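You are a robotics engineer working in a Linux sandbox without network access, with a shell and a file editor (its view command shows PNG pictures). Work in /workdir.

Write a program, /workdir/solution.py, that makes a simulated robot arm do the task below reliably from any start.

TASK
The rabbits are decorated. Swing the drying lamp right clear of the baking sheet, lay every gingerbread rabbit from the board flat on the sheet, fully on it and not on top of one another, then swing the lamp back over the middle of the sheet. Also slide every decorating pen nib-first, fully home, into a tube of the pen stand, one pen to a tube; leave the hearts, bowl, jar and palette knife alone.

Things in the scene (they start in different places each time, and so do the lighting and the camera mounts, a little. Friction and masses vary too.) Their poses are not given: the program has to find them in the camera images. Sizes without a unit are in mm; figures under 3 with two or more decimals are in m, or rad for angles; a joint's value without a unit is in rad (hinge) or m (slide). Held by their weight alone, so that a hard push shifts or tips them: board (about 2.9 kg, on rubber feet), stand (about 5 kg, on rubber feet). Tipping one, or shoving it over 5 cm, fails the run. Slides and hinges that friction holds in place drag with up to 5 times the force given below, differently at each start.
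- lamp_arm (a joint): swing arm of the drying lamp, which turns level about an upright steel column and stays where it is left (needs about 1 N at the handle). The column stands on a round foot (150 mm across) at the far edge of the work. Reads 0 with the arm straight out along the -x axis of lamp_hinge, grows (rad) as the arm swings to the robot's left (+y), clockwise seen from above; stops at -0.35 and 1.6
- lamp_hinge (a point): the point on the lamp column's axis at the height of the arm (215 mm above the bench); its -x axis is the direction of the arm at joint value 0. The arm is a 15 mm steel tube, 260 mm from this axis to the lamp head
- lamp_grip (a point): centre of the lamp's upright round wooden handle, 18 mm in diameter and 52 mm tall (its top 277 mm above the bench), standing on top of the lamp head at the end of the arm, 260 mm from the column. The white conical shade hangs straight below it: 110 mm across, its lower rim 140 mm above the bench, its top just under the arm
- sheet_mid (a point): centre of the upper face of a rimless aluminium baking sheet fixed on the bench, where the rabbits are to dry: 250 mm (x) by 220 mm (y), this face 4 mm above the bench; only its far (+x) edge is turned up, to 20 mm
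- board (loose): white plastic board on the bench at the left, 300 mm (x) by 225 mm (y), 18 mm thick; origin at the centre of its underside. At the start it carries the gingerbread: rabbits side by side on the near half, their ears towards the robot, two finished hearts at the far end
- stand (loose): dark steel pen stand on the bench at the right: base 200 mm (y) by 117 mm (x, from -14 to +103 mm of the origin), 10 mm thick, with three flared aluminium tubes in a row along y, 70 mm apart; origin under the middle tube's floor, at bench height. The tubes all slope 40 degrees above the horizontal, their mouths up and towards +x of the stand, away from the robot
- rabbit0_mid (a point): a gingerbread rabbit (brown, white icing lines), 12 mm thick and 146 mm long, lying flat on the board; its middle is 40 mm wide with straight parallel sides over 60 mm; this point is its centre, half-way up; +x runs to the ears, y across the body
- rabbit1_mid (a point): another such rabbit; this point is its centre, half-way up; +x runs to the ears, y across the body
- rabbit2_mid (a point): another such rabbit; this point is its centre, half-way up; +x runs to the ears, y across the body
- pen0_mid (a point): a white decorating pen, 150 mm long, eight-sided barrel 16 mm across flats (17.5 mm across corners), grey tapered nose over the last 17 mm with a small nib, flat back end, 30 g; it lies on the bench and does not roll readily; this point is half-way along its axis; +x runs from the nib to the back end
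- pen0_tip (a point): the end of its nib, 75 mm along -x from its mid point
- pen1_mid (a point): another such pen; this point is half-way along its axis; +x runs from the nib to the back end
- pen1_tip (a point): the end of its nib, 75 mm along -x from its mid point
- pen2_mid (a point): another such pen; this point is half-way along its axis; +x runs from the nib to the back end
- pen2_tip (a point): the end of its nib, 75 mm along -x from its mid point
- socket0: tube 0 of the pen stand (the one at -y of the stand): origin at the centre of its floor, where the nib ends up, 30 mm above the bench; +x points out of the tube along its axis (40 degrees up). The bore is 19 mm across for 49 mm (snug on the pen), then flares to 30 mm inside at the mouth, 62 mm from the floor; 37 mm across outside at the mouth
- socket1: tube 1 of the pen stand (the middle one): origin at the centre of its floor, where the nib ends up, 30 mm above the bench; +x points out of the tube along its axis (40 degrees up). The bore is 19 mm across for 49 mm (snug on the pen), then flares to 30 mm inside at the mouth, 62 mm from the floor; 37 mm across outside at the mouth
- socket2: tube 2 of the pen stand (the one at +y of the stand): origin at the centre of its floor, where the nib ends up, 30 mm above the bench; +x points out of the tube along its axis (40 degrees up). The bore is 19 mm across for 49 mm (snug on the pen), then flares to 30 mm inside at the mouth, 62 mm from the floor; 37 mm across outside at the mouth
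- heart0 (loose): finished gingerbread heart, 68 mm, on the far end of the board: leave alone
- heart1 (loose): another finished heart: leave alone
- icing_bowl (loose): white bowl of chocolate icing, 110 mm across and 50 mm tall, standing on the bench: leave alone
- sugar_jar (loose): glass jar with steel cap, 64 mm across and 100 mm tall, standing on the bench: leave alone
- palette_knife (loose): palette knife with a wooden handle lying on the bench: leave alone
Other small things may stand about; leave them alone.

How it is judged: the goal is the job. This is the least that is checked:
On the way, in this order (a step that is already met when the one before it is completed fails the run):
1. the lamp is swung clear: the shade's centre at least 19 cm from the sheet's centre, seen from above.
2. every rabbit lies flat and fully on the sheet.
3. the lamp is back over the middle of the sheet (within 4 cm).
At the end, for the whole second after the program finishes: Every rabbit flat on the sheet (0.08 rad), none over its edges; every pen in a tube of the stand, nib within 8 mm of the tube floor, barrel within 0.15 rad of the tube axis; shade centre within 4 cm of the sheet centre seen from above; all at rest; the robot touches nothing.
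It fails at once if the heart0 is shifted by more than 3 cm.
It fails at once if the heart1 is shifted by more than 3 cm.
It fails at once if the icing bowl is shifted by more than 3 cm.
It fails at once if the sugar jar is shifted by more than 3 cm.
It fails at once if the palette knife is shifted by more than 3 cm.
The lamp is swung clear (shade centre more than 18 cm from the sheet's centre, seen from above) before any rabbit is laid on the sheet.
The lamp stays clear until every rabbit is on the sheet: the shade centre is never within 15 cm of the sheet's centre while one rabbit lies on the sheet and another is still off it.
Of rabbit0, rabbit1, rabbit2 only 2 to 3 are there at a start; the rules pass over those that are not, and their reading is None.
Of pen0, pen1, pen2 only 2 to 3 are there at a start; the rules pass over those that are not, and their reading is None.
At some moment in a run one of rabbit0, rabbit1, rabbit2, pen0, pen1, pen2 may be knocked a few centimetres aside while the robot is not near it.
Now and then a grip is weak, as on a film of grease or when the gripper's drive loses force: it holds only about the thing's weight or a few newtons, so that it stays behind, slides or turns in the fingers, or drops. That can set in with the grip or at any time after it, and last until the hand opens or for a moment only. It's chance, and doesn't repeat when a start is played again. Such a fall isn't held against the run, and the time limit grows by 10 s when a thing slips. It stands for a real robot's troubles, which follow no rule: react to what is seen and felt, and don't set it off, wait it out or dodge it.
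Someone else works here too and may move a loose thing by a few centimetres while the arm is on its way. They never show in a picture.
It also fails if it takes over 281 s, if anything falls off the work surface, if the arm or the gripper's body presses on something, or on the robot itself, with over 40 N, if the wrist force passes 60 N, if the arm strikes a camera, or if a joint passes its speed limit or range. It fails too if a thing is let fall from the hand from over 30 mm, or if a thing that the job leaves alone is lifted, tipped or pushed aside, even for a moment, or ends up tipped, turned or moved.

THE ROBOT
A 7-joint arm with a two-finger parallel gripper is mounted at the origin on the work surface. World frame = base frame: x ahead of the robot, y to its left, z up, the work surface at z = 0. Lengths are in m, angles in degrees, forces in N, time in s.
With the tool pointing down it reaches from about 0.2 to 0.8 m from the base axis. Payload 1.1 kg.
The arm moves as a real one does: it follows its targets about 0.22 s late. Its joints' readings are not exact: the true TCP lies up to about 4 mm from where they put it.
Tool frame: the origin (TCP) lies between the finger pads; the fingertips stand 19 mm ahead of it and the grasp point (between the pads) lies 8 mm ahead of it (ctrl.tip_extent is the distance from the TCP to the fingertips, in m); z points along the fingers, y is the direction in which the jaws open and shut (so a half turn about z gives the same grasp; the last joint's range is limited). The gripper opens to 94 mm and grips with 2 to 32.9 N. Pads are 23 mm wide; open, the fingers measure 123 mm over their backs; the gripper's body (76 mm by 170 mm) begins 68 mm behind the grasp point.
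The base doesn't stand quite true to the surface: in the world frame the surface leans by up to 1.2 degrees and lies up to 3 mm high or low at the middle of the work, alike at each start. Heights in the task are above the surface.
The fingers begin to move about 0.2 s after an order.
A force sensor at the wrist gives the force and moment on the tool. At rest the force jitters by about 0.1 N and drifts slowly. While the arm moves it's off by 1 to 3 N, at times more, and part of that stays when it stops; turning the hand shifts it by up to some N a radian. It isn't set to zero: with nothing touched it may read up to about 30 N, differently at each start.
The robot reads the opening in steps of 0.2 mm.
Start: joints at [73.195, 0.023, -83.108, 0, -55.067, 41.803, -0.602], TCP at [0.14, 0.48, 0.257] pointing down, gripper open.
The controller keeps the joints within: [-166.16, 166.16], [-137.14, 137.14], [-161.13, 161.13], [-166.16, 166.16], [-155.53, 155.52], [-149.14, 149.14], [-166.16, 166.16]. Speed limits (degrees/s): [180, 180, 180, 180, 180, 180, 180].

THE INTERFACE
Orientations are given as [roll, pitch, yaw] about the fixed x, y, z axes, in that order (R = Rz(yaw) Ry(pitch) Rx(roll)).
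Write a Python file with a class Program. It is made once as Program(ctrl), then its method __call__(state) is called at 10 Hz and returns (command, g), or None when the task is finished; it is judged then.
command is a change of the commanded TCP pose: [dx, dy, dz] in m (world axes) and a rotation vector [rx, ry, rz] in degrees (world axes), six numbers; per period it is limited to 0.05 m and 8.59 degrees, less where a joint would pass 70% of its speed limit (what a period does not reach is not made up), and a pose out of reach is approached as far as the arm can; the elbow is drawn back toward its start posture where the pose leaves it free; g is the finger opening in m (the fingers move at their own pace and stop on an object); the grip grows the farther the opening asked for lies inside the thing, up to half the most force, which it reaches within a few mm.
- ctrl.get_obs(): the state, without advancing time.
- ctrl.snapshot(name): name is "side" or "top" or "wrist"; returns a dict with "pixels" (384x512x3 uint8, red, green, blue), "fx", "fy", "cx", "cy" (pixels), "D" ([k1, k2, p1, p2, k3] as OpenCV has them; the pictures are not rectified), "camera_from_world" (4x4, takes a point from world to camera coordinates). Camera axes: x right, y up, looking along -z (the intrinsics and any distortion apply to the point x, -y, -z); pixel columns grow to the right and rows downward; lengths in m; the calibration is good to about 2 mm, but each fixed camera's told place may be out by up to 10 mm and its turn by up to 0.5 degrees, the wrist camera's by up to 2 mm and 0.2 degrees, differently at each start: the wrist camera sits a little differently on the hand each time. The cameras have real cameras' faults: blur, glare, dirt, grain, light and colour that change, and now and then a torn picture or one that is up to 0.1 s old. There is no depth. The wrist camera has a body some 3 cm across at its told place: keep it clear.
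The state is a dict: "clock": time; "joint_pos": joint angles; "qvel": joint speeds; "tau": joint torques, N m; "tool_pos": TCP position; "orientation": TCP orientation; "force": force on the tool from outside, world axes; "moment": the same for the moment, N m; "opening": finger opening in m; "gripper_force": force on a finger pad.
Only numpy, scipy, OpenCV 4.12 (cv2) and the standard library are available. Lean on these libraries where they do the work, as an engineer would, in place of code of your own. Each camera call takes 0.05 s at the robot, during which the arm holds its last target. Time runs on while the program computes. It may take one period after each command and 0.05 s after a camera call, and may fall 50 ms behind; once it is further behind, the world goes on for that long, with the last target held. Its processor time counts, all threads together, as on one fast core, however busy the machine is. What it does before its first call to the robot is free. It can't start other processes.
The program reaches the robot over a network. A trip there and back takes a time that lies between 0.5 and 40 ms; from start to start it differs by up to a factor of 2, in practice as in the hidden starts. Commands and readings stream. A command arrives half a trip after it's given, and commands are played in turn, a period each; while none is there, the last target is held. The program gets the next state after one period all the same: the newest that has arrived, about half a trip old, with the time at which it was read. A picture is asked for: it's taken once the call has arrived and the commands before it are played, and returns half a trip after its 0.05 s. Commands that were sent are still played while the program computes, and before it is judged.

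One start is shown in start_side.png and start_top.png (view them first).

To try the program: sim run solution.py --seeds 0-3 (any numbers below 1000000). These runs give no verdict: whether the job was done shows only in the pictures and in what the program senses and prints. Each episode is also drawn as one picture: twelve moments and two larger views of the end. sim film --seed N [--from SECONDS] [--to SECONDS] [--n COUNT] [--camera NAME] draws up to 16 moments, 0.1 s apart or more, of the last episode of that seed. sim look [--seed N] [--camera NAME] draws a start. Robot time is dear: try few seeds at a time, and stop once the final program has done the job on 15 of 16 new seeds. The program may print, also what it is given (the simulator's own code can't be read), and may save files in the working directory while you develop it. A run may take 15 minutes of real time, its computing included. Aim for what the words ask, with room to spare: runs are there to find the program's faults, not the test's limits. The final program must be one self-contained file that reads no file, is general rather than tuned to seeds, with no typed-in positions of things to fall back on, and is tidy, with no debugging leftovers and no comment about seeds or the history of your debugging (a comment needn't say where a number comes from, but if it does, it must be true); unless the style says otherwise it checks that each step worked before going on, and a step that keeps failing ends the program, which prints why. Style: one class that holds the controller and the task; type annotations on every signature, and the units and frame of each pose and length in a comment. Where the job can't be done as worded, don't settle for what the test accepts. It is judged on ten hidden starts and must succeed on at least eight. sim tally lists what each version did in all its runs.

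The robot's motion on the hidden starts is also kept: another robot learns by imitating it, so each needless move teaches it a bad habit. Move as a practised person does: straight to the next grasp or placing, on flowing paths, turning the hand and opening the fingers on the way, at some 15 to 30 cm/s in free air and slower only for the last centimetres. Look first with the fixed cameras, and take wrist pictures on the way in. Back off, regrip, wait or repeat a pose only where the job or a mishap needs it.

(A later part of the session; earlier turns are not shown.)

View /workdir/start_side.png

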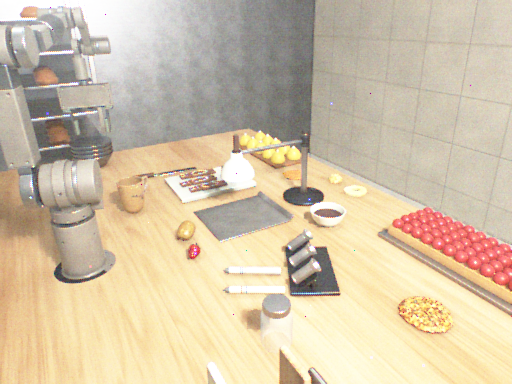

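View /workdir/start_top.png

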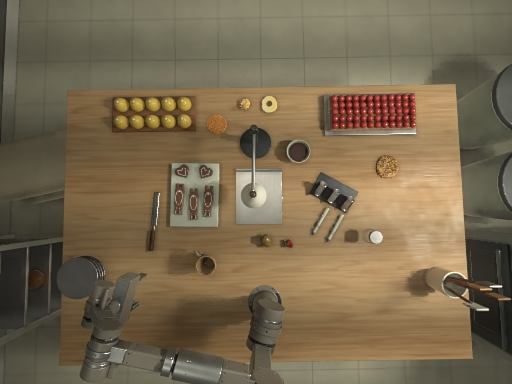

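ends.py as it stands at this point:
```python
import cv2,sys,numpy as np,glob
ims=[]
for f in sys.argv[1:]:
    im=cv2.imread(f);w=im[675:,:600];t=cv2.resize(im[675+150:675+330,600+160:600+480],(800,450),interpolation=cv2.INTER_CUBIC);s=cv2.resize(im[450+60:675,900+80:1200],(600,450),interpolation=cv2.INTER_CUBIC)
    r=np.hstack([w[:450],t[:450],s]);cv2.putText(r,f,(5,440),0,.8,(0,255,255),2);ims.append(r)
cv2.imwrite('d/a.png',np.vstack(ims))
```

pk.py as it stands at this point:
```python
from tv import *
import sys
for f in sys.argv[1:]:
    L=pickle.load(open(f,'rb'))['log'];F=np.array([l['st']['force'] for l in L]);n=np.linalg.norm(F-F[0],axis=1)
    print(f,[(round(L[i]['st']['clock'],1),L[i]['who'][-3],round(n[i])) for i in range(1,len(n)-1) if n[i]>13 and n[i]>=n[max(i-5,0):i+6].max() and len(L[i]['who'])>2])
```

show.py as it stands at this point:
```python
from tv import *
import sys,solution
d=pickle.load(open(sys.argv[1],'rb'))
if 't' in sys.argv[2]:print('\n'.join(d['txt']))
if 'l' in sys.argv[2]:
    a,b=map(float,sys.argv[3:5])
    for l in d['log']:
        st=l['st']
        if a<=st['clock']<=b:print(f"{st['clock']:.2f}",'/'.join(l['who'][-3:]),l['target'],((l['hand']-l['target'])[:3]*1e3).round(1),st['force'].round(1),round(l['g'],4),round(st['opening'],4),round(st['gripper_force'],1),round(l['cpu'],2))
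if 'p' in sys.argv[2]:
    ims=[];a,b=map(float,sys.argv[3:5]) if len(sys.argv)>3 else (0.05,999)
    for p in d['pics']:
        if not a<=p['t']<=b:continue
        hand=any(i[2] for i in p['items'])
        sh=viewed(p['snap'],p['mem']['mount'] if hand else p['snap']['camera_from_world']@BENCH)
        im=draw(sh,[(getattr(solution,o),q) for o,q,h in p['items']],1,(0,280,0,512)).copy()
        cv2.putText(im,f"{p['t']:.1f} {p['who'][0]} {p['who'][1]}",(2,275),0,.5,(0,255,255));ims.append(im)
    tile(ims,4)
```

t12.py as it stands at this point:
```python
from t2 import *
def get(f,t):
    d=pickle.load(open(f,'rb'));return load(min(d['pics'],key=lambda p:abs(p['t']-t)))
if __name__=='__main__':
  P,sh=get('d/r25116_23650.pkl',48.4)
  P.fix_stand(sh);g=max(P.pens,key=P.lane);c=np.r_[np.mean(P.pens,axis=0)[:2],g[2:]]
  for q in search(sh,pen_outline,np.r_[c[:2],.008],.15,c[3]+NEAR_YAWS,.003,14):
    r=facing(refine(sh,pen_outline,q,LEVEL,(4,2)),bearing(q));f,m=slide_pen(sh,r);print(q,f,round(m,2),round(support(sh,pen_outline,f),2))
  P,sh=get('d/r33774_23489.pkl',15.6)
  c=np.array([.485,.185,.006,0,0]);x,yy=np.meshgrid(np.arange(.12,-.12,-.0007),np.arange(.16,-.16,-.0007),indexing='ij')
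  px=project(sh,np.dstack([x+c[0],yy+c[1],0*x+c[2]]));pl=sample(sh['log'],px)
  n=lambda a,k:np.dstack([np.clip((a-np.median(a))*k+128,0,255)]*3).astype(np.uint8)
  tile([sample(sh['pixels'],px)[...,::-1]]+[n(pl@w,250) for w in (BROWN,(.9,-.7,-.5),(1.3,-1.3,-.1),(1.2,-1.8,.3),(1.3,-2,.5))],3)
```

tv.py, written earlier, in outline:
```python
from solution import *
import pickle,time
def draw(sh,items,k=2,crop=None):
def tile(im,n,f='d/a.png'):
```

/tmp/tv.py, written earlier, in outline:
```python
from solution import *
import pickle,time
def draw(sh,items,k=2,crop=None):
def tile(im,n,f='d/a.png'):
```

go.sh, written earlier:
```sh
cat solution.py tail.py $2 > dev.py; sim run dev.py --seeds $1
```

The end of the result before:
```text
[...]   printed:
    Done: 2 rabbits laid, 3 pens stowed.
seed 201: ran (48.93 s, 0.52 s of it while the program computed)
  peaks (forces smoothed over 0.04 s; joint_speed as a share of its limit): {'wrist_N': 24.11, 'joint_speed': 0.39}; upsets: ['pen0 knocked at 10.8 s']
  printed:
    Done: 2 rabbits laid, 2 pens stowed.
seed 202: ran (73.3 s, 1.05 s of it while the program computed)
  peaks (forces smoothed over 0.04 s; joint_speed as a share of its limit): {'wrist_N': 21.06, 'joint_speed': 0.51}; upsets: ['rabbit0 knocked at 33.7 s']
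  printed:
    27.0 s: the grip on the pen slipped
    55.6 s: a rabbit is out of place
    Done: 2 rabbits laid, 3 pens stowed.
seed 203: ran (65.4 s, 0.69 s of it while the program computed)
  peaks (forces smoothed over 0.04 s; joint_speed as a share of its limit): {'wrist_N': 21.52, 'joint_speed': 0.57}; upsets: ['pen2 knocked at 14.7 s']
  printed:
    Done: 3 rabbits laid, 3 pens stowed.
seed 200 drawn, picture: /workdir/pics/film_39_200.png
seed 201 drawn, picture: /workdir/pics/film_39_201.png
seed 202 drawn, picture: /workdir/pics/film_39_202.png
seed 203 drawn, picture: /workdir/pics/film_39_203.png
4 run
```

```bash
cd /workdir && python3 ends.py pics/film_39_20{0,1,2,3}.png; sim run solution.py --seeds 204-207
```

View /workdir/d/a.png

```text
seed 204: ran (56.73 s, 0.77 s of it while the program computed)
  peaks (forces smoothed over 0.04 s; joint_speed as a share of its limit): {'wrist_N': 19.03, 'joint_speed': 0.4}; upsets: ['rabbit0 knocked at 30.0 s']
  printed:
    Done: 3 rabbits laid, 2 pens stowed.
seed 205: ran (59.23 s, 0.66 s of it while the program computed)
  peaks (forces smoothed over 0.04 s; joint_speed as a share of its limit): {'wrist_N': 15.25, 'joint_speed': 0.54}; upsets: ['rabbit0 knocked at 13.4 s']
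  printed:
    35.3 s: the grip on the pen slipped
    Done: 2 rabbits laid, 3 pens stowed.
seed 206: ran (74.53 s, 0.86 s of it while the program computed)
  peaks (forces smoothed over 0.04 s; joint_speed as a share of its limit): {'wrist_N': 30.98, 'joint_speed': 0.45}; upsets: ['pen0 knocked at 60.1 s']
  printed:
    12.4 s: the grip on the rabbit slipped
    58.1 s: the pen did not go in
    Done: 3 rabbits laid, 3 pens stowed.
seed 207: ran (49.82 s, 0.66 s of it while the program computed)
  peaks (forces smoothed over 0.04 s; joint_speed as a share of its limit): {'wrist_N': 15.27, 'joint_speed': 0.45}; upsets: ['pen0 knocked at 46.0 s']
  printed:
    Done: 2 rabbits laid, 2 pens stowed.
seed 204 drawn, picture: /workdir/pics/film_43_204.png
seed 205 drawn, picture: /workdir/pics/film_43_205.png
seed 206 drawn, picture: /workdir/pics/film_43_206.png
seed 207 drawn, picture: /workdir/pics/film_43_207.png
4 run
```

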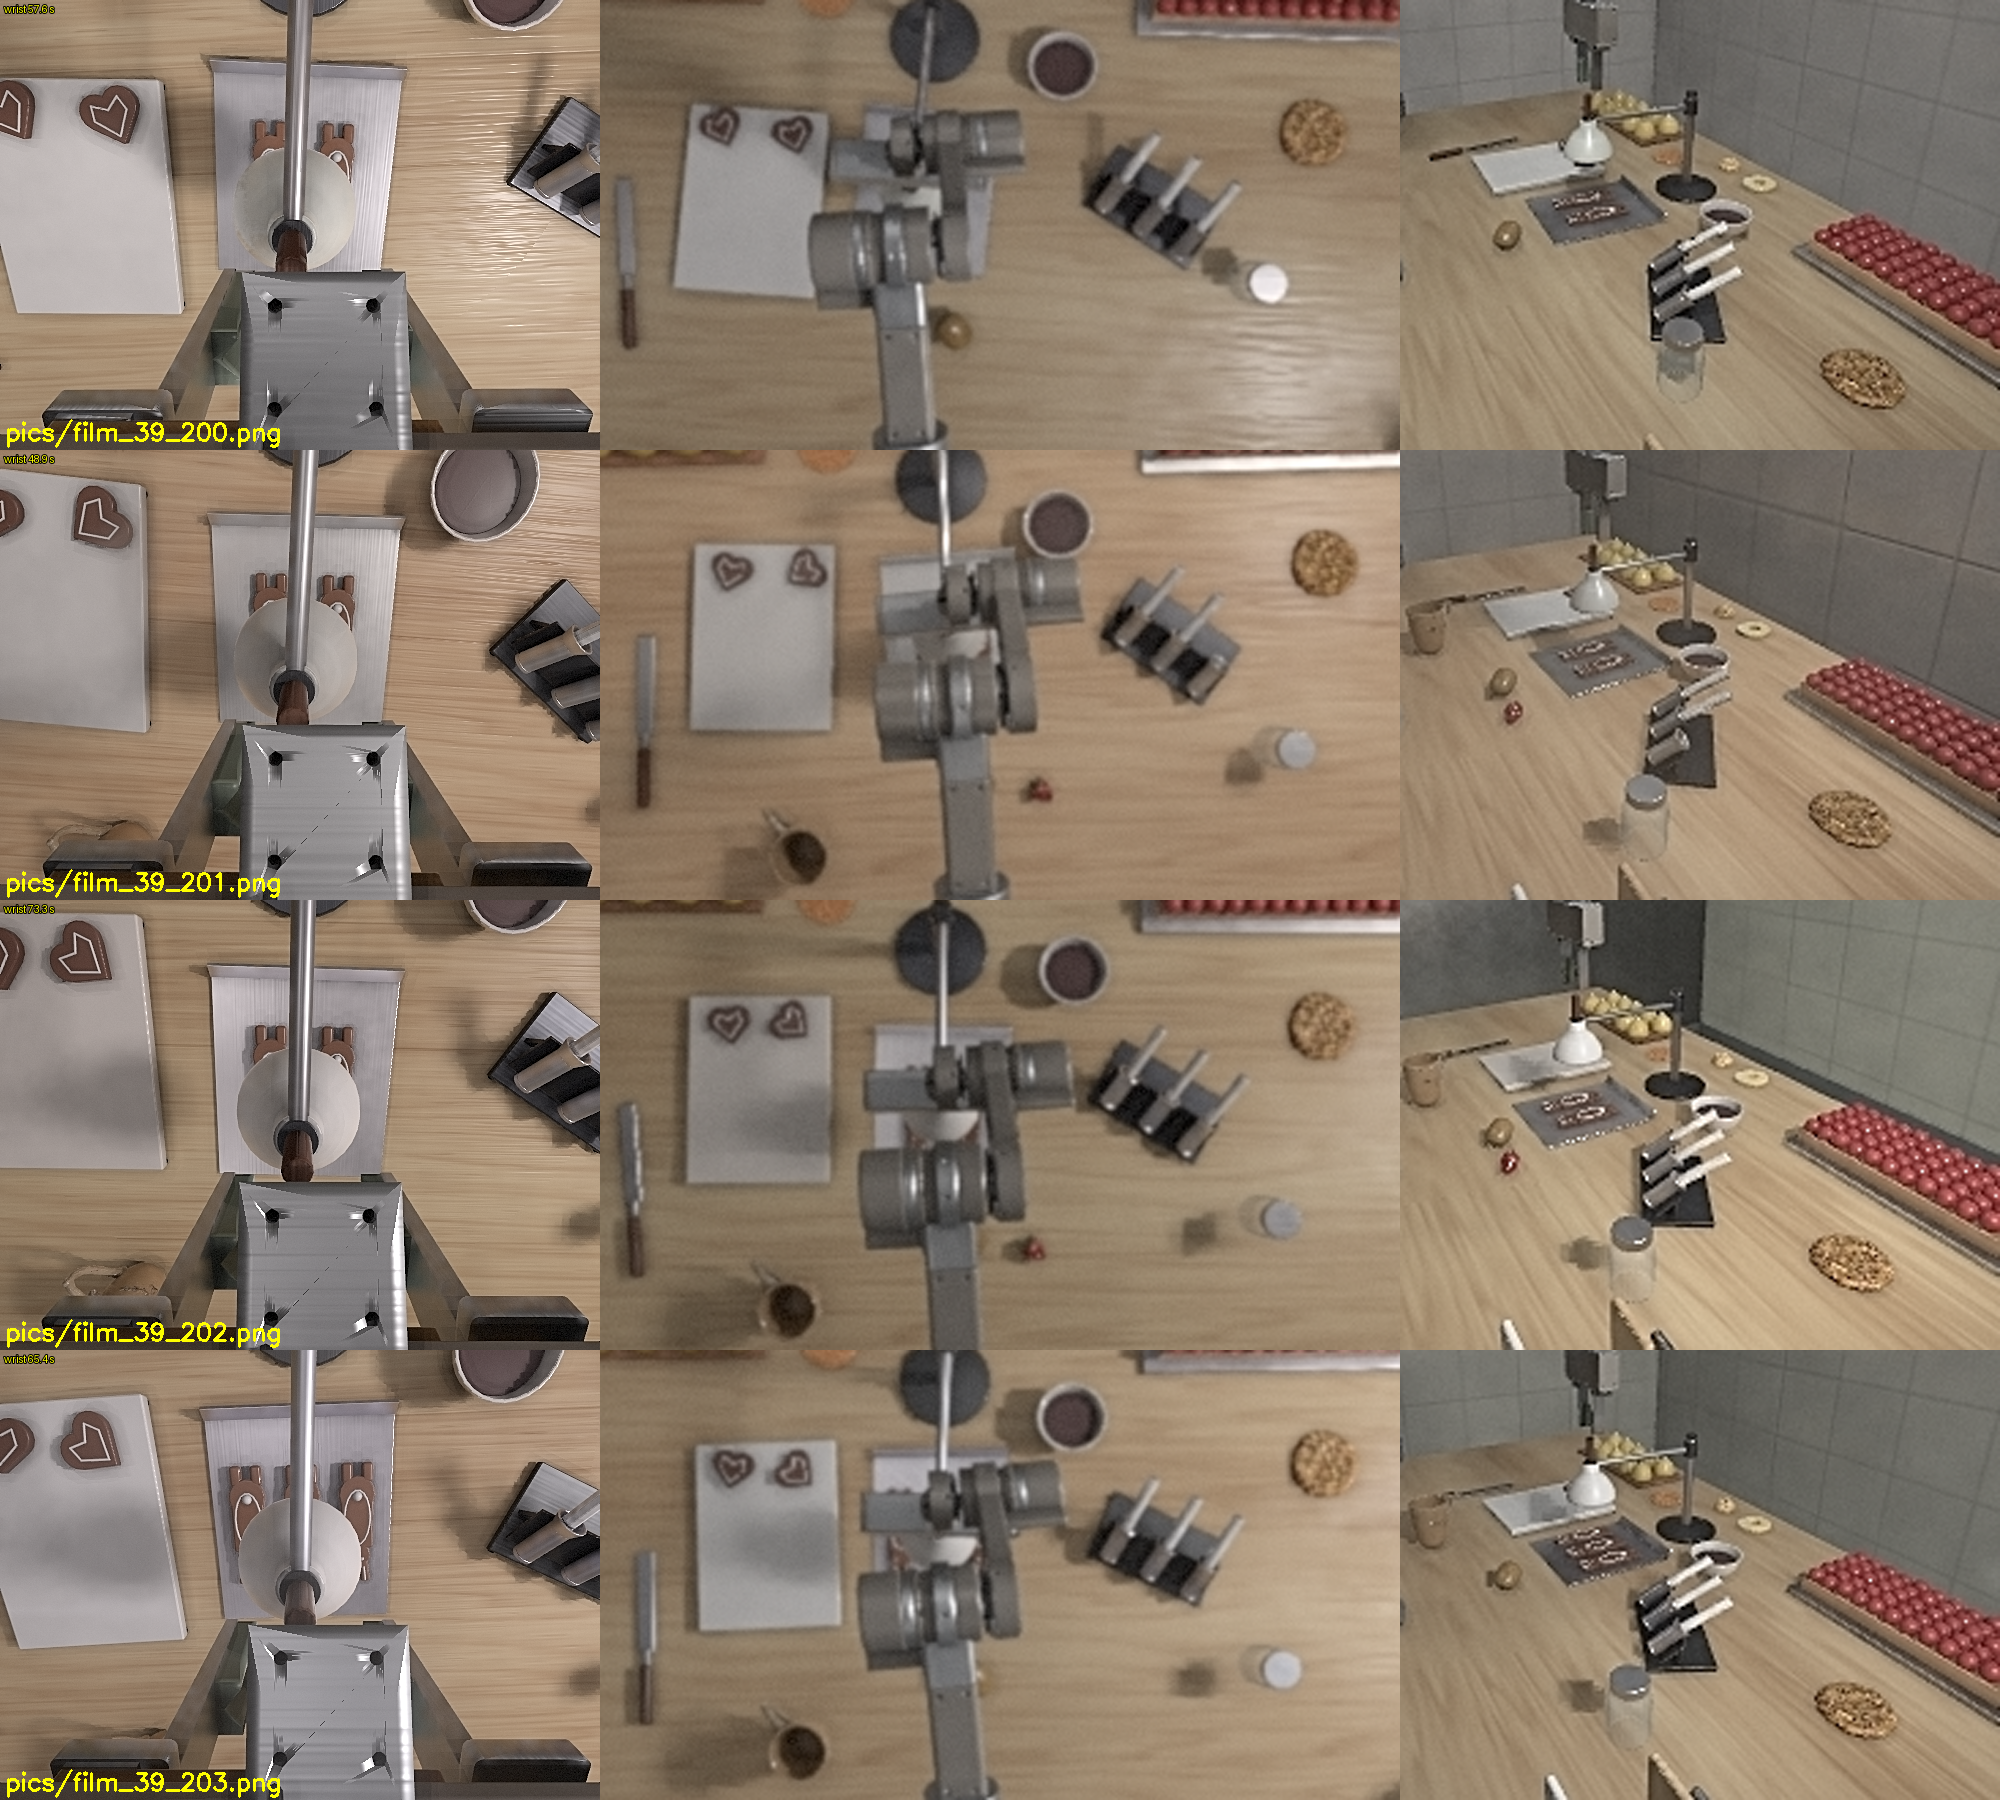

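```bash
cd /workdir && python3 ends.py pics/film_43_20{4,5,6,7}.png; sim film --seed 206 --from 52 --to 64 --n 16 --camera wrist; sim film --seed 206 --from 52 --to 64 --n 16 --camera side
```

View /workdir/d/a.png

```text
picture: /workdir/pics/part_4_206.png
picture: /workdir/pics/part_5_206.png
```

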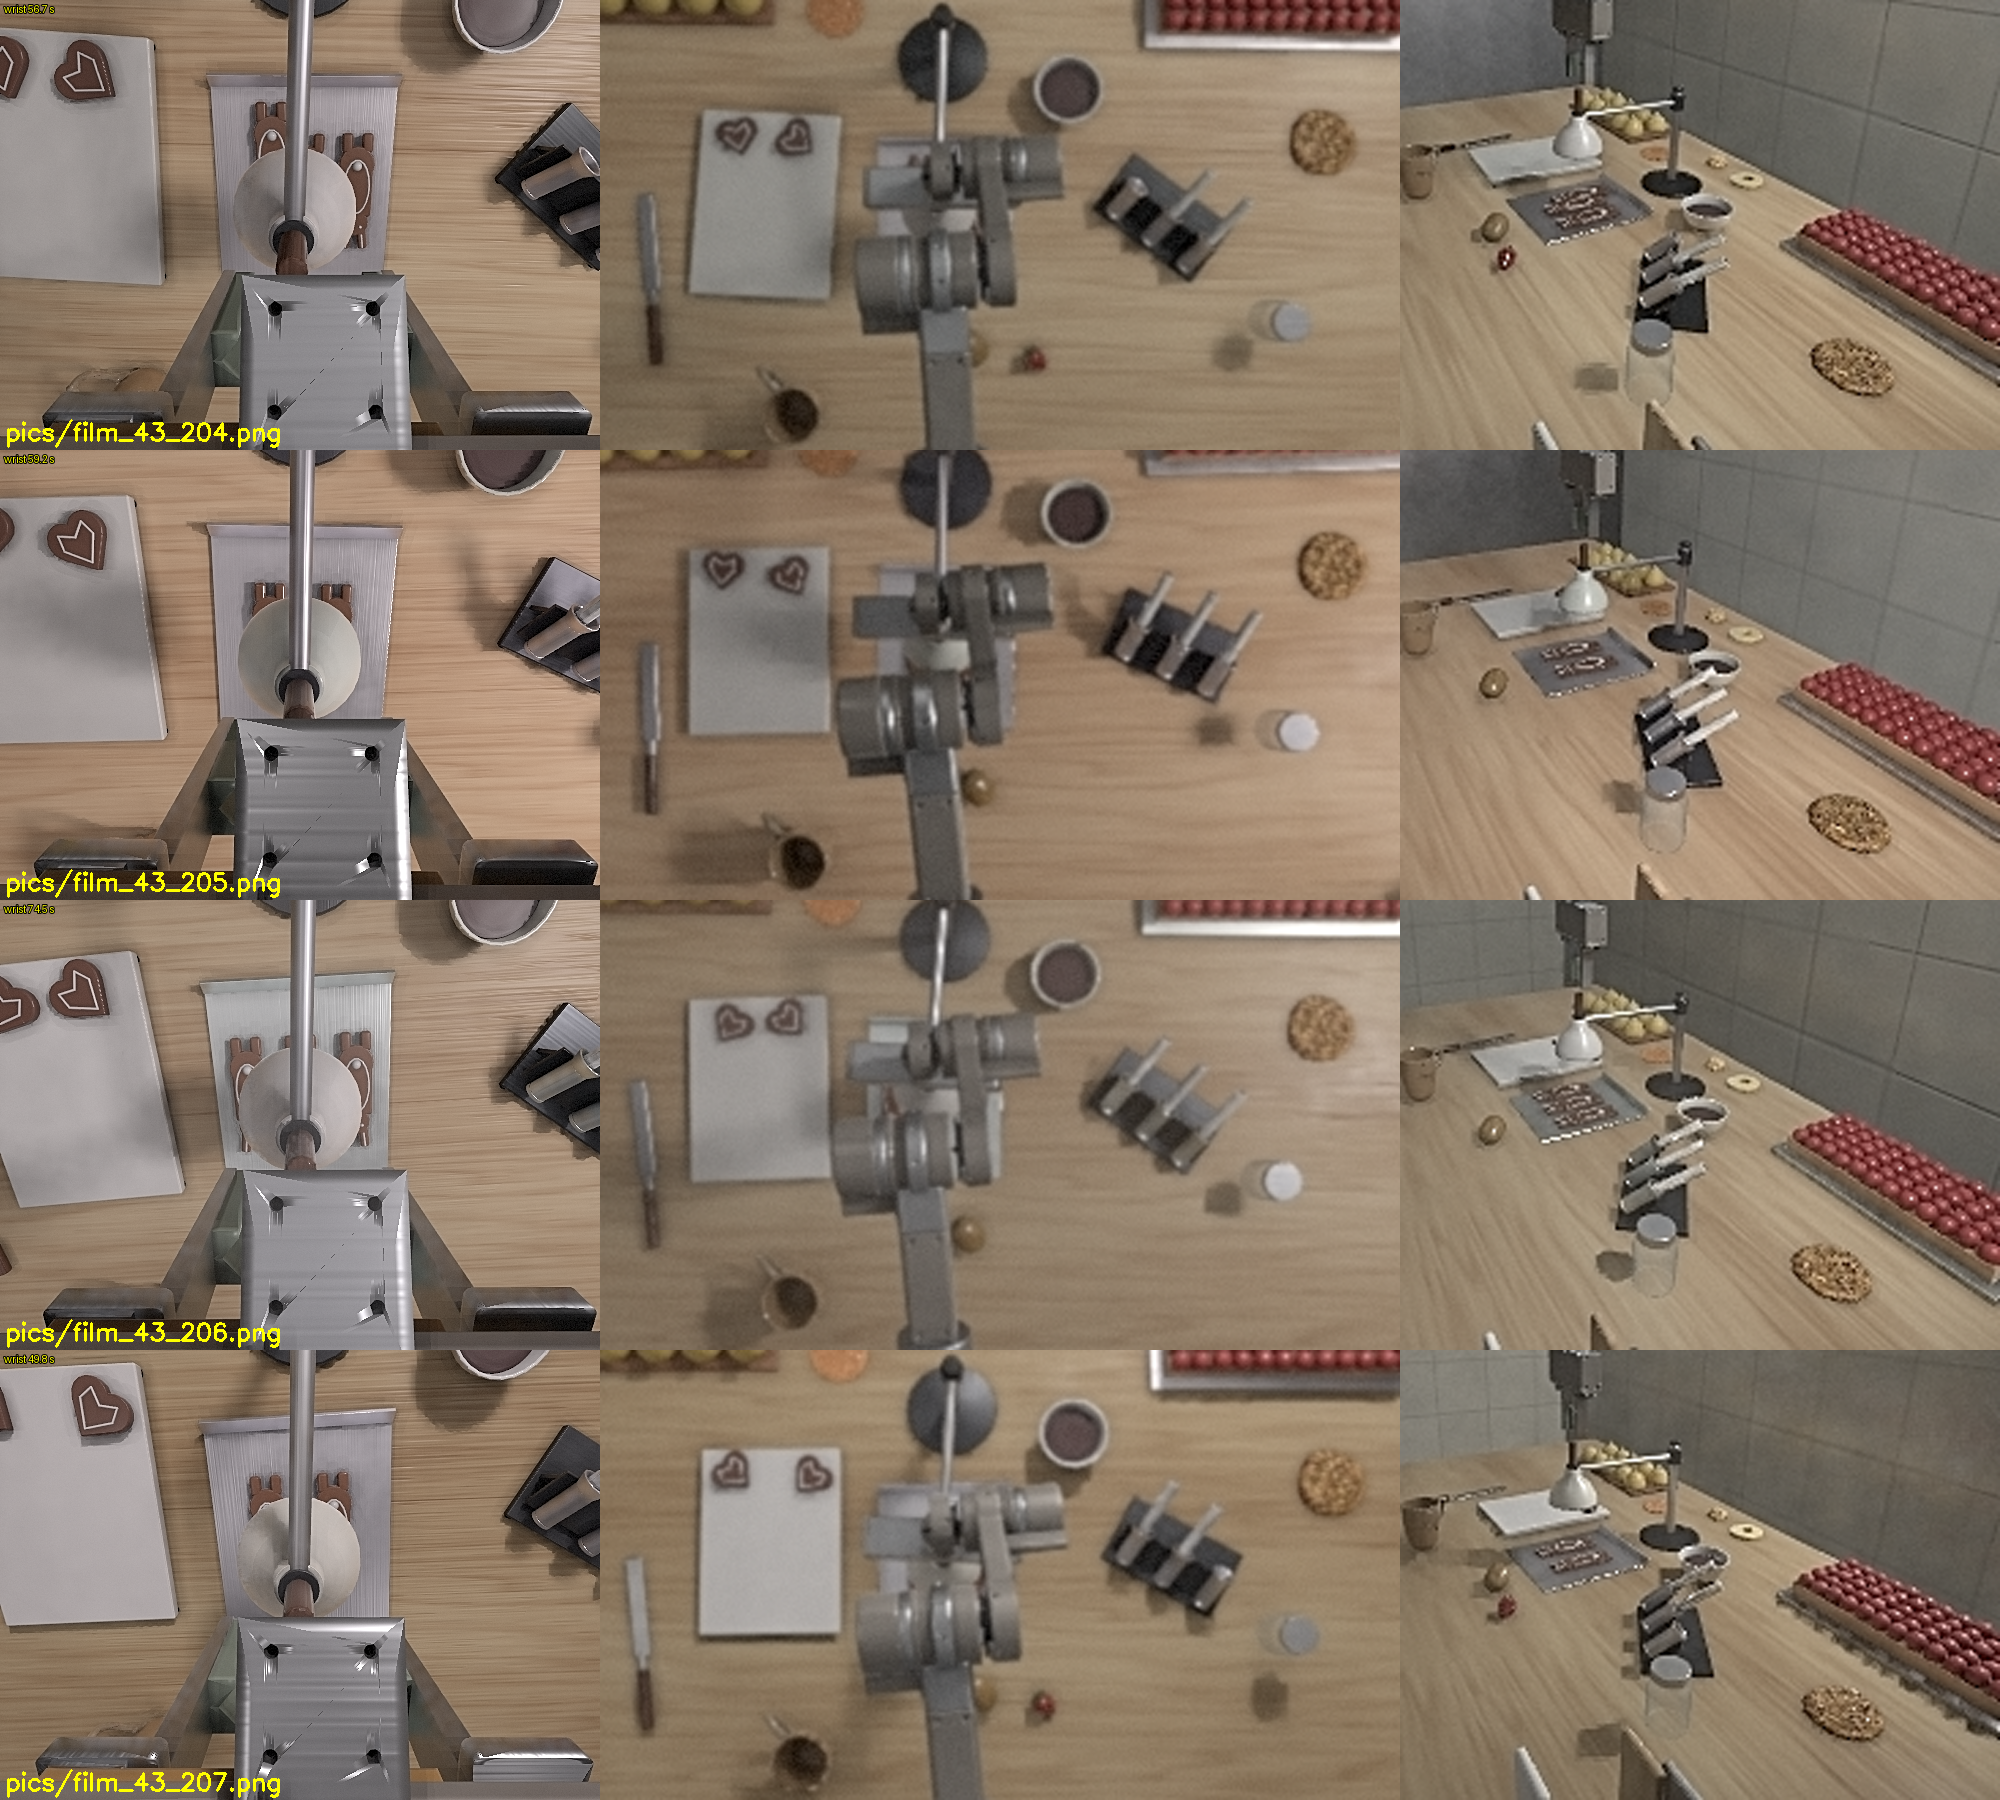

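View /workdir/pics/part_4_206.png

View /workdir/pics/part_5_206.png

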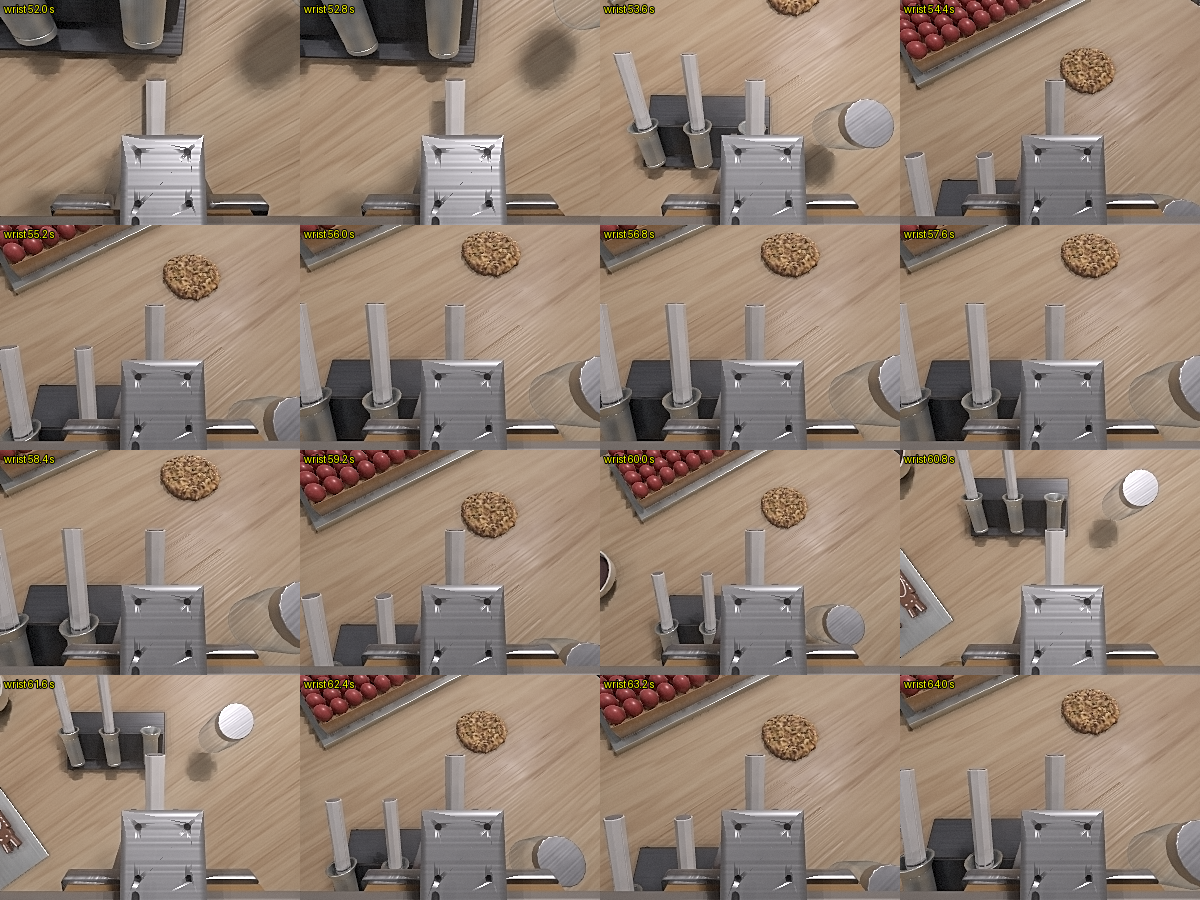

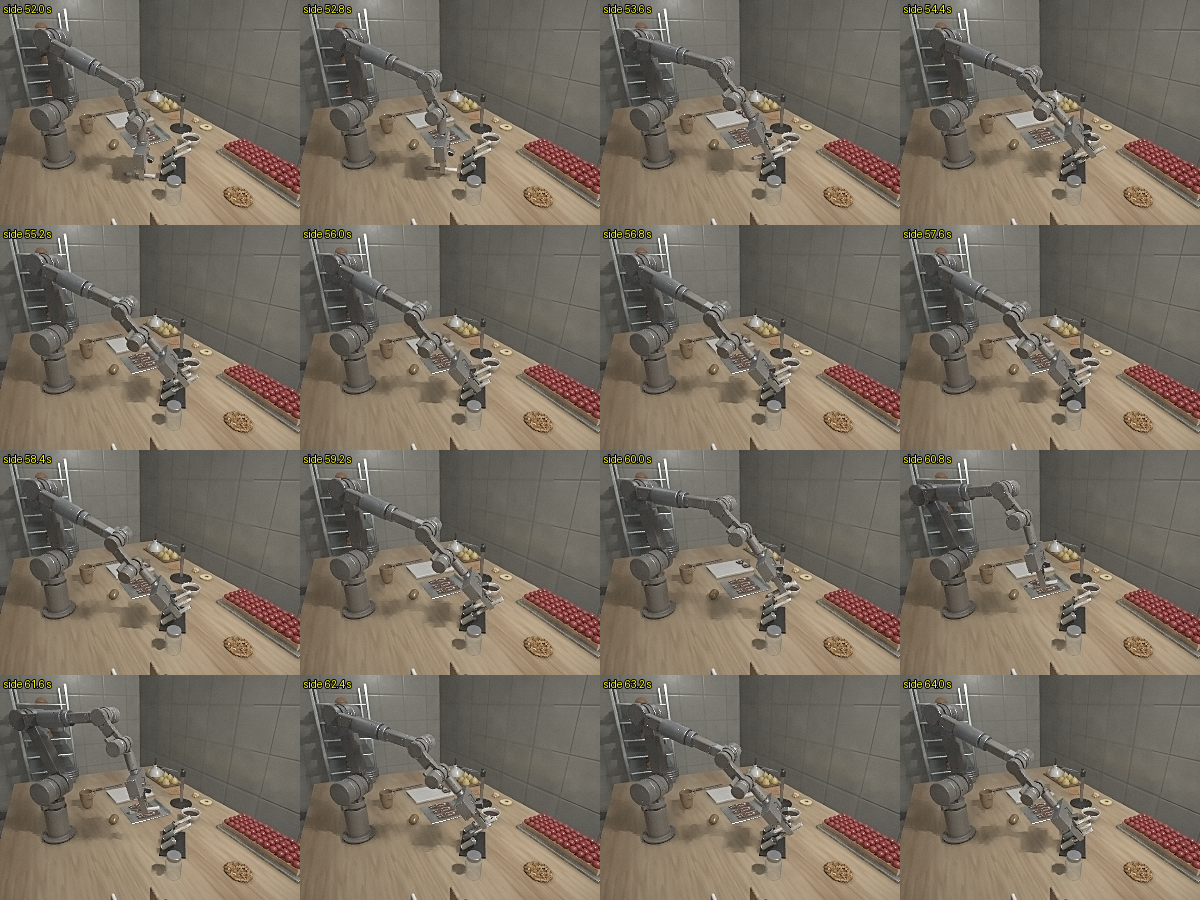

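```bash
cd /workdir && sh go.sh 206; f=$(ls -t d/r*.pkl | head -1); echo $f; python3 pk.py $f | sed 's/np.float64//g'; python3 show.py $f t | sed 's/np.float64//g;s/array//g' | grep -E 'stand|held|insert|seated|pens|occ'
```

```text
seed 206: ran (66.3 s, 0.74 s of it while the program computed)
  peaks (forces smoothed over 0.04 s; joint_speed as a share of its limit): {'wrist_N': 25.04, 'joint_speed': 0.45}; upsets: ['pen0 knocked at 59.9 s']
  printed:
    19.1 s: the grip on the rabbit slipped
    Done: 3 rabbits laid, 3 pens stowed.
    LOG d/r13283_26834.pkl
seed 206 drawn, picture: /workdir/pics/film_44_206.png
1 run
d/r13283_26834.pkl
d/r13283_26834.pkl [(6.3, 'swing_lamp', 17), (20.1, 'regrip', 25), (62.4, 'swing_lamp', 18)]
0.0 pens [(([ 0.3592, -0.2455,  0.008 , -0.578 ,  0.    ]), 0.85), (([ 0.4029, -0.1808,  0.008 , -0.7378,  0.    ]), 0.85), (([ 0.3118, -0.2992,  0.008 , -0.5771,  0.    ]), 0.84)]
31.9 stand True [ 0.4501 -0.2954 -0.0012 -0.6231  0.    ] 0.91
31.9 pens [(([ 0.4066, -0.1816,  0.0068, -0.7466,  0.    ]), 0.98), (([ 0.3135, -0.3004,  0.0068, -0.5925,  0.    ]), 0.96), (([ 0.3619, -0.2459,  0.0068, -0.5918,  0.    ]), 0.93)]
34.8 held [-0.013  -0.     -0.0075  0.      0.    ] [-0.012   0.     -0.0075  0.      0.    ]
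36.1 held [-0.013  -0.     -0.0075  0.      0.    ] [-0.011  -0.0002 -0.0075  0.      0.    ]
39.0 insert True offset [-0.0003  0.001   0.0015] peakF 6.4
39.3 seated 0.0032
41.2 stand True [ 0.4505 -0.2952 -0.0013 -0.6216  0.    ] 0.89
41.2 pens [(([ 0.3143, -0.2996,  0.0067, -0.5935,  0.    ]), 1.0), (([ 0.3625, -0.2453,  0.0067, -0.5915,  0.    ]), 0.95)]
44.1 held [-0.0131 -0.     -0.0075  0.      0.    ] [-0.0111  0.     -0.0075  0.      0.    ]
45.5 held [-0.0131 -0.     -0.0075  0.      0.    ] [-0.0101 -0.0005 -0.0075  0.      0.    ]
47.9 insert True offset [0.0049 0.0004 0.0011] peakF 5.7
48.2 seated 0.0032
50.1 stand True [ 0.4508 -0.2949 -0.0013 -0.6235  0.    ] 0.84
50.1 pens [(([ 0.3151, -0.2992,  0.0067, -0.5923,  0.    ]), 0.98)]
53.0 held [-0.0131 -0.     -0.0075  0.      0.    ] [-0.0121  0.0001 -0.0075  0.      0.    ]
54.4 held [-0.0131 -0.     -0.0075  0.      0.    ] [-0.0071 -0.0001 -0.0075  0.      0.    ]
56.6 insert True offset [0.0082 0.     0.0012] peakF 7.7
56.9 seated 0.0032
60.6 occ 0.07 0.003
60.6 occ 0.0 0.003
60.6 occ -0.07 0.003
```

```bash
cd /workdir && python3 show.py d/r13283_26834.pkl l 18.6 20.8 | cut -c1-150; cat > t16.py <<'E'
from t12 import *
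ims=[]
for f,t in (('d/r13283_26834.pkl',53.0),('d/r13283_26834.pkl',54.4),('d/r13283_26834.pkl',45.5),('d/r33660_23274.pkl',53.5)):
    d=pickle.load(open(f,'rb'));p=min([p for p in d['pics'] if p['who'][0]=='held_pen'],key=lambda p:abs(p['t']-t));P,sh=load(p);sh=viewed(sh,P.mount)
    ims.append(draw(sh,[(pen_outline,p['items'][0][1])],5,(110,230,230,310)))
    x=np.arange(.06,.09,.002);px=project(sh,to_bench(np.array([-.013,0,-.0075,0,0]),np.c_[x,0*x,0*x+.008]))[None];c=sample(sh['log'],px)[0];print(p['t'],(c@(-.3,0,1)).round(2),(c@GREY).round(2))
tile(ims,4)
E
python3 t16.py
```

View /workdir/d/a.png

```text
18.63 pick/grip/wait [0.4931 0.3261 0.0299 0.0081 0.    ] [0.3 0.3 1.8] [5.6 1.8 6.3] 0.028 0.0545 2.0 0.0
18.73 pick/grip/wait [0.4931 0.3261 0.0299 0.0081 0.    ] [1.1 0.9 1.8] [6.7 3.7 3.3] 0.028 0.0462 0.3 0.0
18.83 pick/grip/wait [0.4931 0.3261 0.0299 0.0081 0.    ] [1.1 0.9 1.7] [6.1 3.5 8.4] 0.028 0.0398 17.2 0.0
18.93 lower/lower/move [0.4931 0.3261 0.0331 0.0081 0.    ] [ 1.1  0.9 -1.5] [6.1 3.4 8.5] 0.028 0.0398 17.2 0.0
19.03 carry/lower/lower [0.4931 0.3261 0.0331 0.0081 0.    ] [ 1.1  0.9 -1.5] [6.9 2.6 7.8] 0.028 0.04 4.0 0.0
19.13 lower/lower/move [0.4931 0.3261 0.0315 0.0081 0.    ] [1.1 0.9 0.1] [6.8 2.6 7.9] 0.028 0.04 2.9 0.0
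19.23 lower/lower/move [0.4931 0.3261 0.0299 0.0081 0.    ] [1.1 0.9 1.7] [6.8 2.6 7.9] 0.028 0.04 2.9 0.0
19.33 put_back/lower/lower [0.4931 0.3261 0.0299 0.0081 0.    ] [1.1 0.9 1.7] [6.8 2.7 7.8] 0.028 0.04 2.9 0.0
19.43 put_back/lower/lower [0.4931 0.3261 0.0299 0.0081 0.    ] [1.1 0.9 1.7] [6.7 2.5 7.9] 0.028 0.04 2.9 0.0
19.53 put_back/release/wait [0.4931 0.3261 0.0299 0.0081 0.    ] [1.1 0.9 1.7] [6.8 2.6 7.8] 0.0544 0.04 2.9 0.0
19.63 put_back/release/wait [0.4931 0.3261 0.0299 0.0081 0.    ] [1.2 0.9 1.7] [6.5 2.4 8.1] 0.0544 0.04 2.9 0.0
19.73 lay_rabbit/regrip/wait [0.4931 0.3261 0.0299 0.0081 0.    ] [1.3 0.9 1.7] [6.4 2.3 8.1] 0.0544 0.04 2.9 0.0
19.83 lay_rabbit/regrip/wait [0.4931 0.3261 0.0299 0.0081 0.    ] [ 1.5 -0.1  1.7] [ 5.1 -6.8 13.5] 0.0544 0.048 5.6 0.0
19.93 regrip/grip/wait [0.4931 0.3261 0.0299 0.0081 0.    ] [ 1.6 -2.5  1.7] [ 3.3 -8.9 22.9] 0.028 0.0535 10.2 0.0
20.03 regrip/grip/wait [0.4931 0.3261 0.0299 0.0081 0.    ] [ 1.6 -2.9  1.7] [ 2.6 -9.  24.1] 0.028 0.0541 10.8 0.0
20.13 regrip/grip/wait [0.4931 0.3261 0.0299 0.0081 0.    ] [ 1.6 -2.9  1.7] [ 2.7 -9.  24.1] 0.028 0.0543 10.8 0.0
20.23 regrip/grip/wait [0.4931 0.3261 0.0299 0.0081 0.    ] [ 2.  -0.4  1.6] [ 5.3  7.4 11.4] 0.028 0.0462 4.6 0.0
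20.33 regrip/grip/wait [0.4931 0.3261 0.0299 0.0081 0.    ] [ 2.2 -0.4  1.6] [ 6.9  3.9 10.3] 0.028 0.0398 21.9 0.0
20.43 lower/lower/move [0.4931 0.3261 0.0331 0.0081 0.    ] [ 2.2 -0.4 -1.5] [ 6.8  4.  10.3] 0.028 0.0398 21.9 0.0
20.53 lower/lower/move [0.4931 0.3261 0.0426 0.0081 0.    ] [  2.2  -0.3 -11. ] [ 6.8  4.  10.4] 0.028 0.0398 21.9 0.0
20.63 lower/lower/move [0.4933 0.3216 0.0557 0.0078 0.    ] [  2.1   4.1 -24.2] [ 6.7  3.8 10.3] 0.028 0.0398 21.9 0.0
20.73 lower/lower/move [0.4937 0.308  0.061  0.007  0.    ] [  1.7  17.7 -29.5] [7.9 4.7 9.4] 0.028 0.0398 21.5 0.0
53.0167 [3.52 3.52 3.54 3.53 3.52 3.53 3.53 3.54 3.08 3.   3.04 3.01 3.02 3.04 2.99] [-0.06 -0.06 -0.05 -0.05 -0.05 -0.05 -0.07 -0.06 -0.19 -0.38 -0.39 -0.4  -0.4  -0.4  -0.39]
54.3917 [3.29 3.27 3.28 3.29 3.28 3.29 3.29 3.34 3.16 3.13 3.08 3.08 3.09 3.01 3.1 ] [-0.07 -0.08 -0.07 -0.06 -0.05 -0.06 -0.06 -0.06 -0.14 -0.32 -0.35 -0.35 -0.35 -0.4  -0.34]
45.4583 [3.28 3.31 3.31 3.32 3.32 3.32 3.35 3.37 3.25 3.13 3.12 3.13 3.15 3.07 3.08] [-0.06 -0.06 -0.05 -0.06 -0.06 -0.07 -0.05 -0.05 -0.09 -0.35 -0.37 -0.37 -0.36 -0.39 -0.4 ]
53.4167 [3.57 3.56 3.57 3.57 3.57 3.58 3.59 3.6  3.36 2.77 2.73 3.04 2.76 3.02 3.26] [-0.06 -0.06 -0.06 -0.06 -0.05 -0.05 -0.05 -0.05 -0.09 -0.47 -0.56 -0.46 -0.56 -0.5  -0.44]
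```

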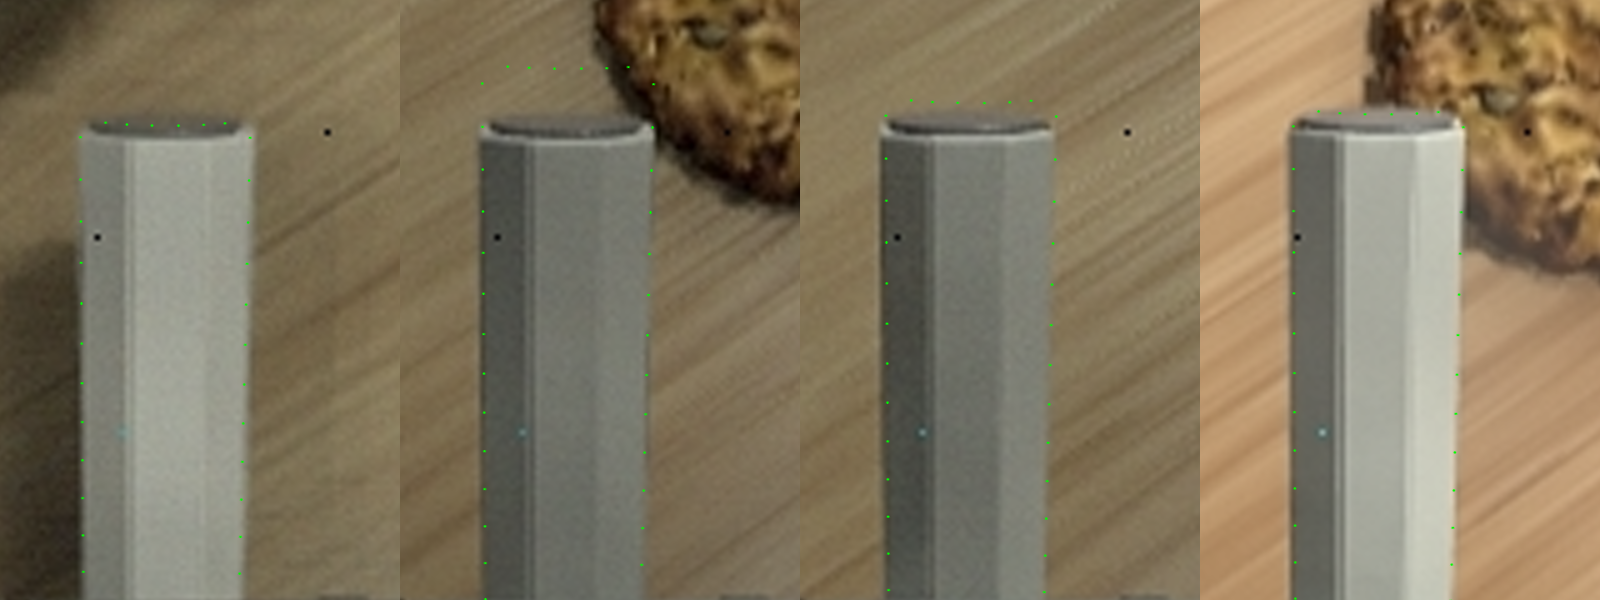

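```bash
cd /workdir && cat > t17.py <<'E'
from tv import *
import glob
for f in sorted(glob.glob('d/r*.pkl')):
    L=pickle.load(open(f,'rb'))['log'];o=[]
    for i in range(8,len(L)-1):
        if L[i]['who'][-3:-1]==['pick','grip'] and 'pick' not in L[i+1]['who']:
            k=max(j for j in range(i) if 'lower' in L[j]['who'])
            o.append('%s z%.1f e%.1f F%.0f/%.0f'%('R' if 'lay_rabbit' in L[i]['who'] else 'P',L[i]['target'][2]*1e3,(L[i]['hand']-L[i]['target'])[2]*1e3,L[k+3]['st']['force'][2]-L[k-1]['st']['force'][2],L[i+1]['st']['force'][2]-L[k-1]['st']['force'][2]))
    print(f[2:8],' | '.join(o))
E
python3 t17.py; python3 show.py d/r13283_26834.pkl t | sed 's/np.float64//g;s/array//g' | grep -E 'lower|plan|lamp' | head -20
```

```text
r10748 R z32.6 e1.0 F0/1 | R z32.2 e1.0 F-0/1 | P z15.0 e1.1 F-0/1 | P z14.8 e1.1 F-0/1 | P z14.7 e1.1 F0/1
r13283 R z30.4 e1.1 F-0/3 | R z29.9 e1.7 F4/6 | R z30.8 e1.1 F-0/1 | P z13.3 e1.1 F1/1 | P z13.2 e1.1 F0/1 | P z13.2 e1.1 F0/1
r15199 R z31.8 e1.0 F0/2 | R z31.3 e1.1 F0/1 | R z32.5 e1.1 F-0/1 | R z32.2 e1.1 F-0/0 | P z14.6 e1.1 F0/1 | P z14.1 e1.1 F-0/1
r15199 R z31.8 e1.0 F0/1 | R z31.3 e1.0 F0/1 | R z32.4 e1.1 F-0/1 | P z14.6 e1.1 F0/1 | P z14.0 e1.1 F1/2
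r15199 R z31.8 e1.0 F0/1 | R z31.3 e1.1 F0/1 | R z32.4 e1.1 F-0/1 | P z14.5 e1.1 F0/1 | P z14.0 e1.1 F-1/0 | R z19.1 e1.0 F0/1
r20329 R z29.1 e2.5 F9/7 | R z29.9 e1.9 F4/6 | P z11.7 e1.1 F0/1 | P z11.5 e1.3 F-1/3 | P z11.6 e1.3 F-0/4
r21874 R z31.7 e1.1 F-0/2 | R z32.0 e1.0 F0/1 | R z31.4 e1.1 F-0/0 | R z32.0 e1.1 F0/1 | P z14.3 e1.0 F-0/1 | P z14.2 e1.0 F1/2 | P z14.2 e1.0 F0/2
r25116 R z32.7 e0.9 F-0/2 | R z19.2 e1.0 F-0/1 | R z32.1 e1.1 F-1/0 | R z32.0 e1.1 F-0/1 | R z19.2 e1.0 F0/1 | P z14.9 e1.0 F0/1 | P z15.0 e1.0 F0/1 | P z15.1 e1.1 F-0/1 | P z15.2 e1.0 F-1/0
r25116 R z32.6 e0.9 F-0/2 | R z19.3 e1.0 F-0/0 | R z32.0 e1.1 F-0/0 | R z32.0 e1.1 F1/2 | R z19.3 e1.0 F0/1 | P z15.1 e1.1 F0/1 | P z15.0 e1.0 F0/1 | P z15.0 e1.1 F0/1 | P z15.2 e1.0 F-0/0 | P z15.2 e1.0 F-0/1 | P z15.2 e1.1 F0/1
r28391 R z32.7 e0.8 F0/5 | R z32.0 e1.1 F-0/1 | P z14.7 e1.1 F-0/1 | P z14.7 e1.0 F0/1
r29987 R z32.2 e1.0 F0/2 | R z32.0 e1.1 F-0/0 | R z32.8 e1.1 F0/1 | P z14.5 e1.1 F0/1 | P z14.3 e1.1 F0/1 | P z14.2 e1.1 F0/2
r33660 R z30.0 e1.4 F2/1 | R z30.2 e1.5 F2/6 | R z31.0 e1.1 F-0/1 | P z12.1 e1.1 F0/1 | P z12.1 e1.1 F0/1 | P z12.0 e1.1 F1/2
r33774 R z31.8 e1.0 F-0/1 | R z31.2 e1.0 F-0/0 | R z31.5 e1.1 F0/1
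r33774 R z31.8 e1.0 F-0/0 | R z31.8 e1.0 F-0/1 | R z31.8 e1.2 F-0/1 | R z31.8 e1.0 F0/1 | R z17.8 e-1.1 F12/6 | P z13.8 e1.1 F-0/1 | P z13.7 e1.0 F-0/1 | P z13.7 e1.1 F-0/1 | P z13.7 e1.0 F0/1
r39798 R z31.9 e0.9 F-0/2 | R z14.9 e1.8 F6/6 | R z31.5 e1.1 F-1/0 | R z32.5 e1.1 F-1/0 | R z18.9 e1.0 F-0/0 | P z14.9 e1.1 F-0/1 | P z14.9 e1.0 F0/1 | P z14.8 e1.0 F-0/1 | P z14.8 e1.0 F-0/0
r477_2 R z31.3 e1.1 F0/1 | R z31.2 e1.1 F0/1 | R z31.9 e1.1 F0/1 | P z14.0 e1.1 F0/1 | P z13.5 e1.1 F0/1 | P z13.5 e1.1 F0/1
r61101 R z30.4 e1.0 F0/3 | R z29.8 e1.8 F4/6 | R z30.1 e1.7 F4/6 | P z12.5 e1.1 F0/1 | P z12.4 e1.1 F-0/1 | P z12.1 e1.1 F0/2
r7003_ R z30.2 e1.2 F1/5 | R z29.8 e1.8 F4/6 | R z30.5 e1.3 F1/2 | P z12.7 e1.1 F-0/1 | P z12.7 e1.1 F0/1 | P z12.8 e1.1 F0/1 | P z12.7 e1.1 F0/1
3.4 lamp [ 0.7738  0.025  -0.0019 -0.2555  0.    ] sheet [ 0.5012  0.0414 -0.0014 -0.0095  0.    ] goal -1.334435496449123
4.8 lower 0.0
10.2 plan [0.4814 0.2595 0.0304 0.0633 0.    ] 0.0538 0.0117
10.2 plan [0.4935 0.328  0.0304 0.0046 0.    ] 0.0518 0.0108
10.2 plan [0.4921 0.3975 0.0304 0.1418 0.    ] 0.0546 0.0133
11.7 lower 0.0
14.4 lower 0.0
16.9 plan [0.4931 0.3261 0.0299 0.0081 0.    ] 0.0544 0.0128
16.9 plan [0.4918 0.397  0.0299 0.146  0.    ] 0.0547 0.0133
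18.4 lower 0.0
19.1 lower None
19.5 lower 0.0
22.6 lower 0.0
25.1 plan [0.4921 0.3953 0.0308 0.1467 0.    ] 0.056 0.0655
26.5 lower 0.0
29.2 lower 0.0
31.9 plan [ 0.4162 -0.1904  0.0133 -0.7466  0.    ] 0.032 0.0443
31.9 plan [ 0.3727 -0.2531  0.0133 -0.5918  0.    ] 0.032 0.0418
31.9 plan [ 0.3243 -0.3077  0.0133 -0.5925  0.    ] 0.032 0.0417
33.8 lower 0.0
```

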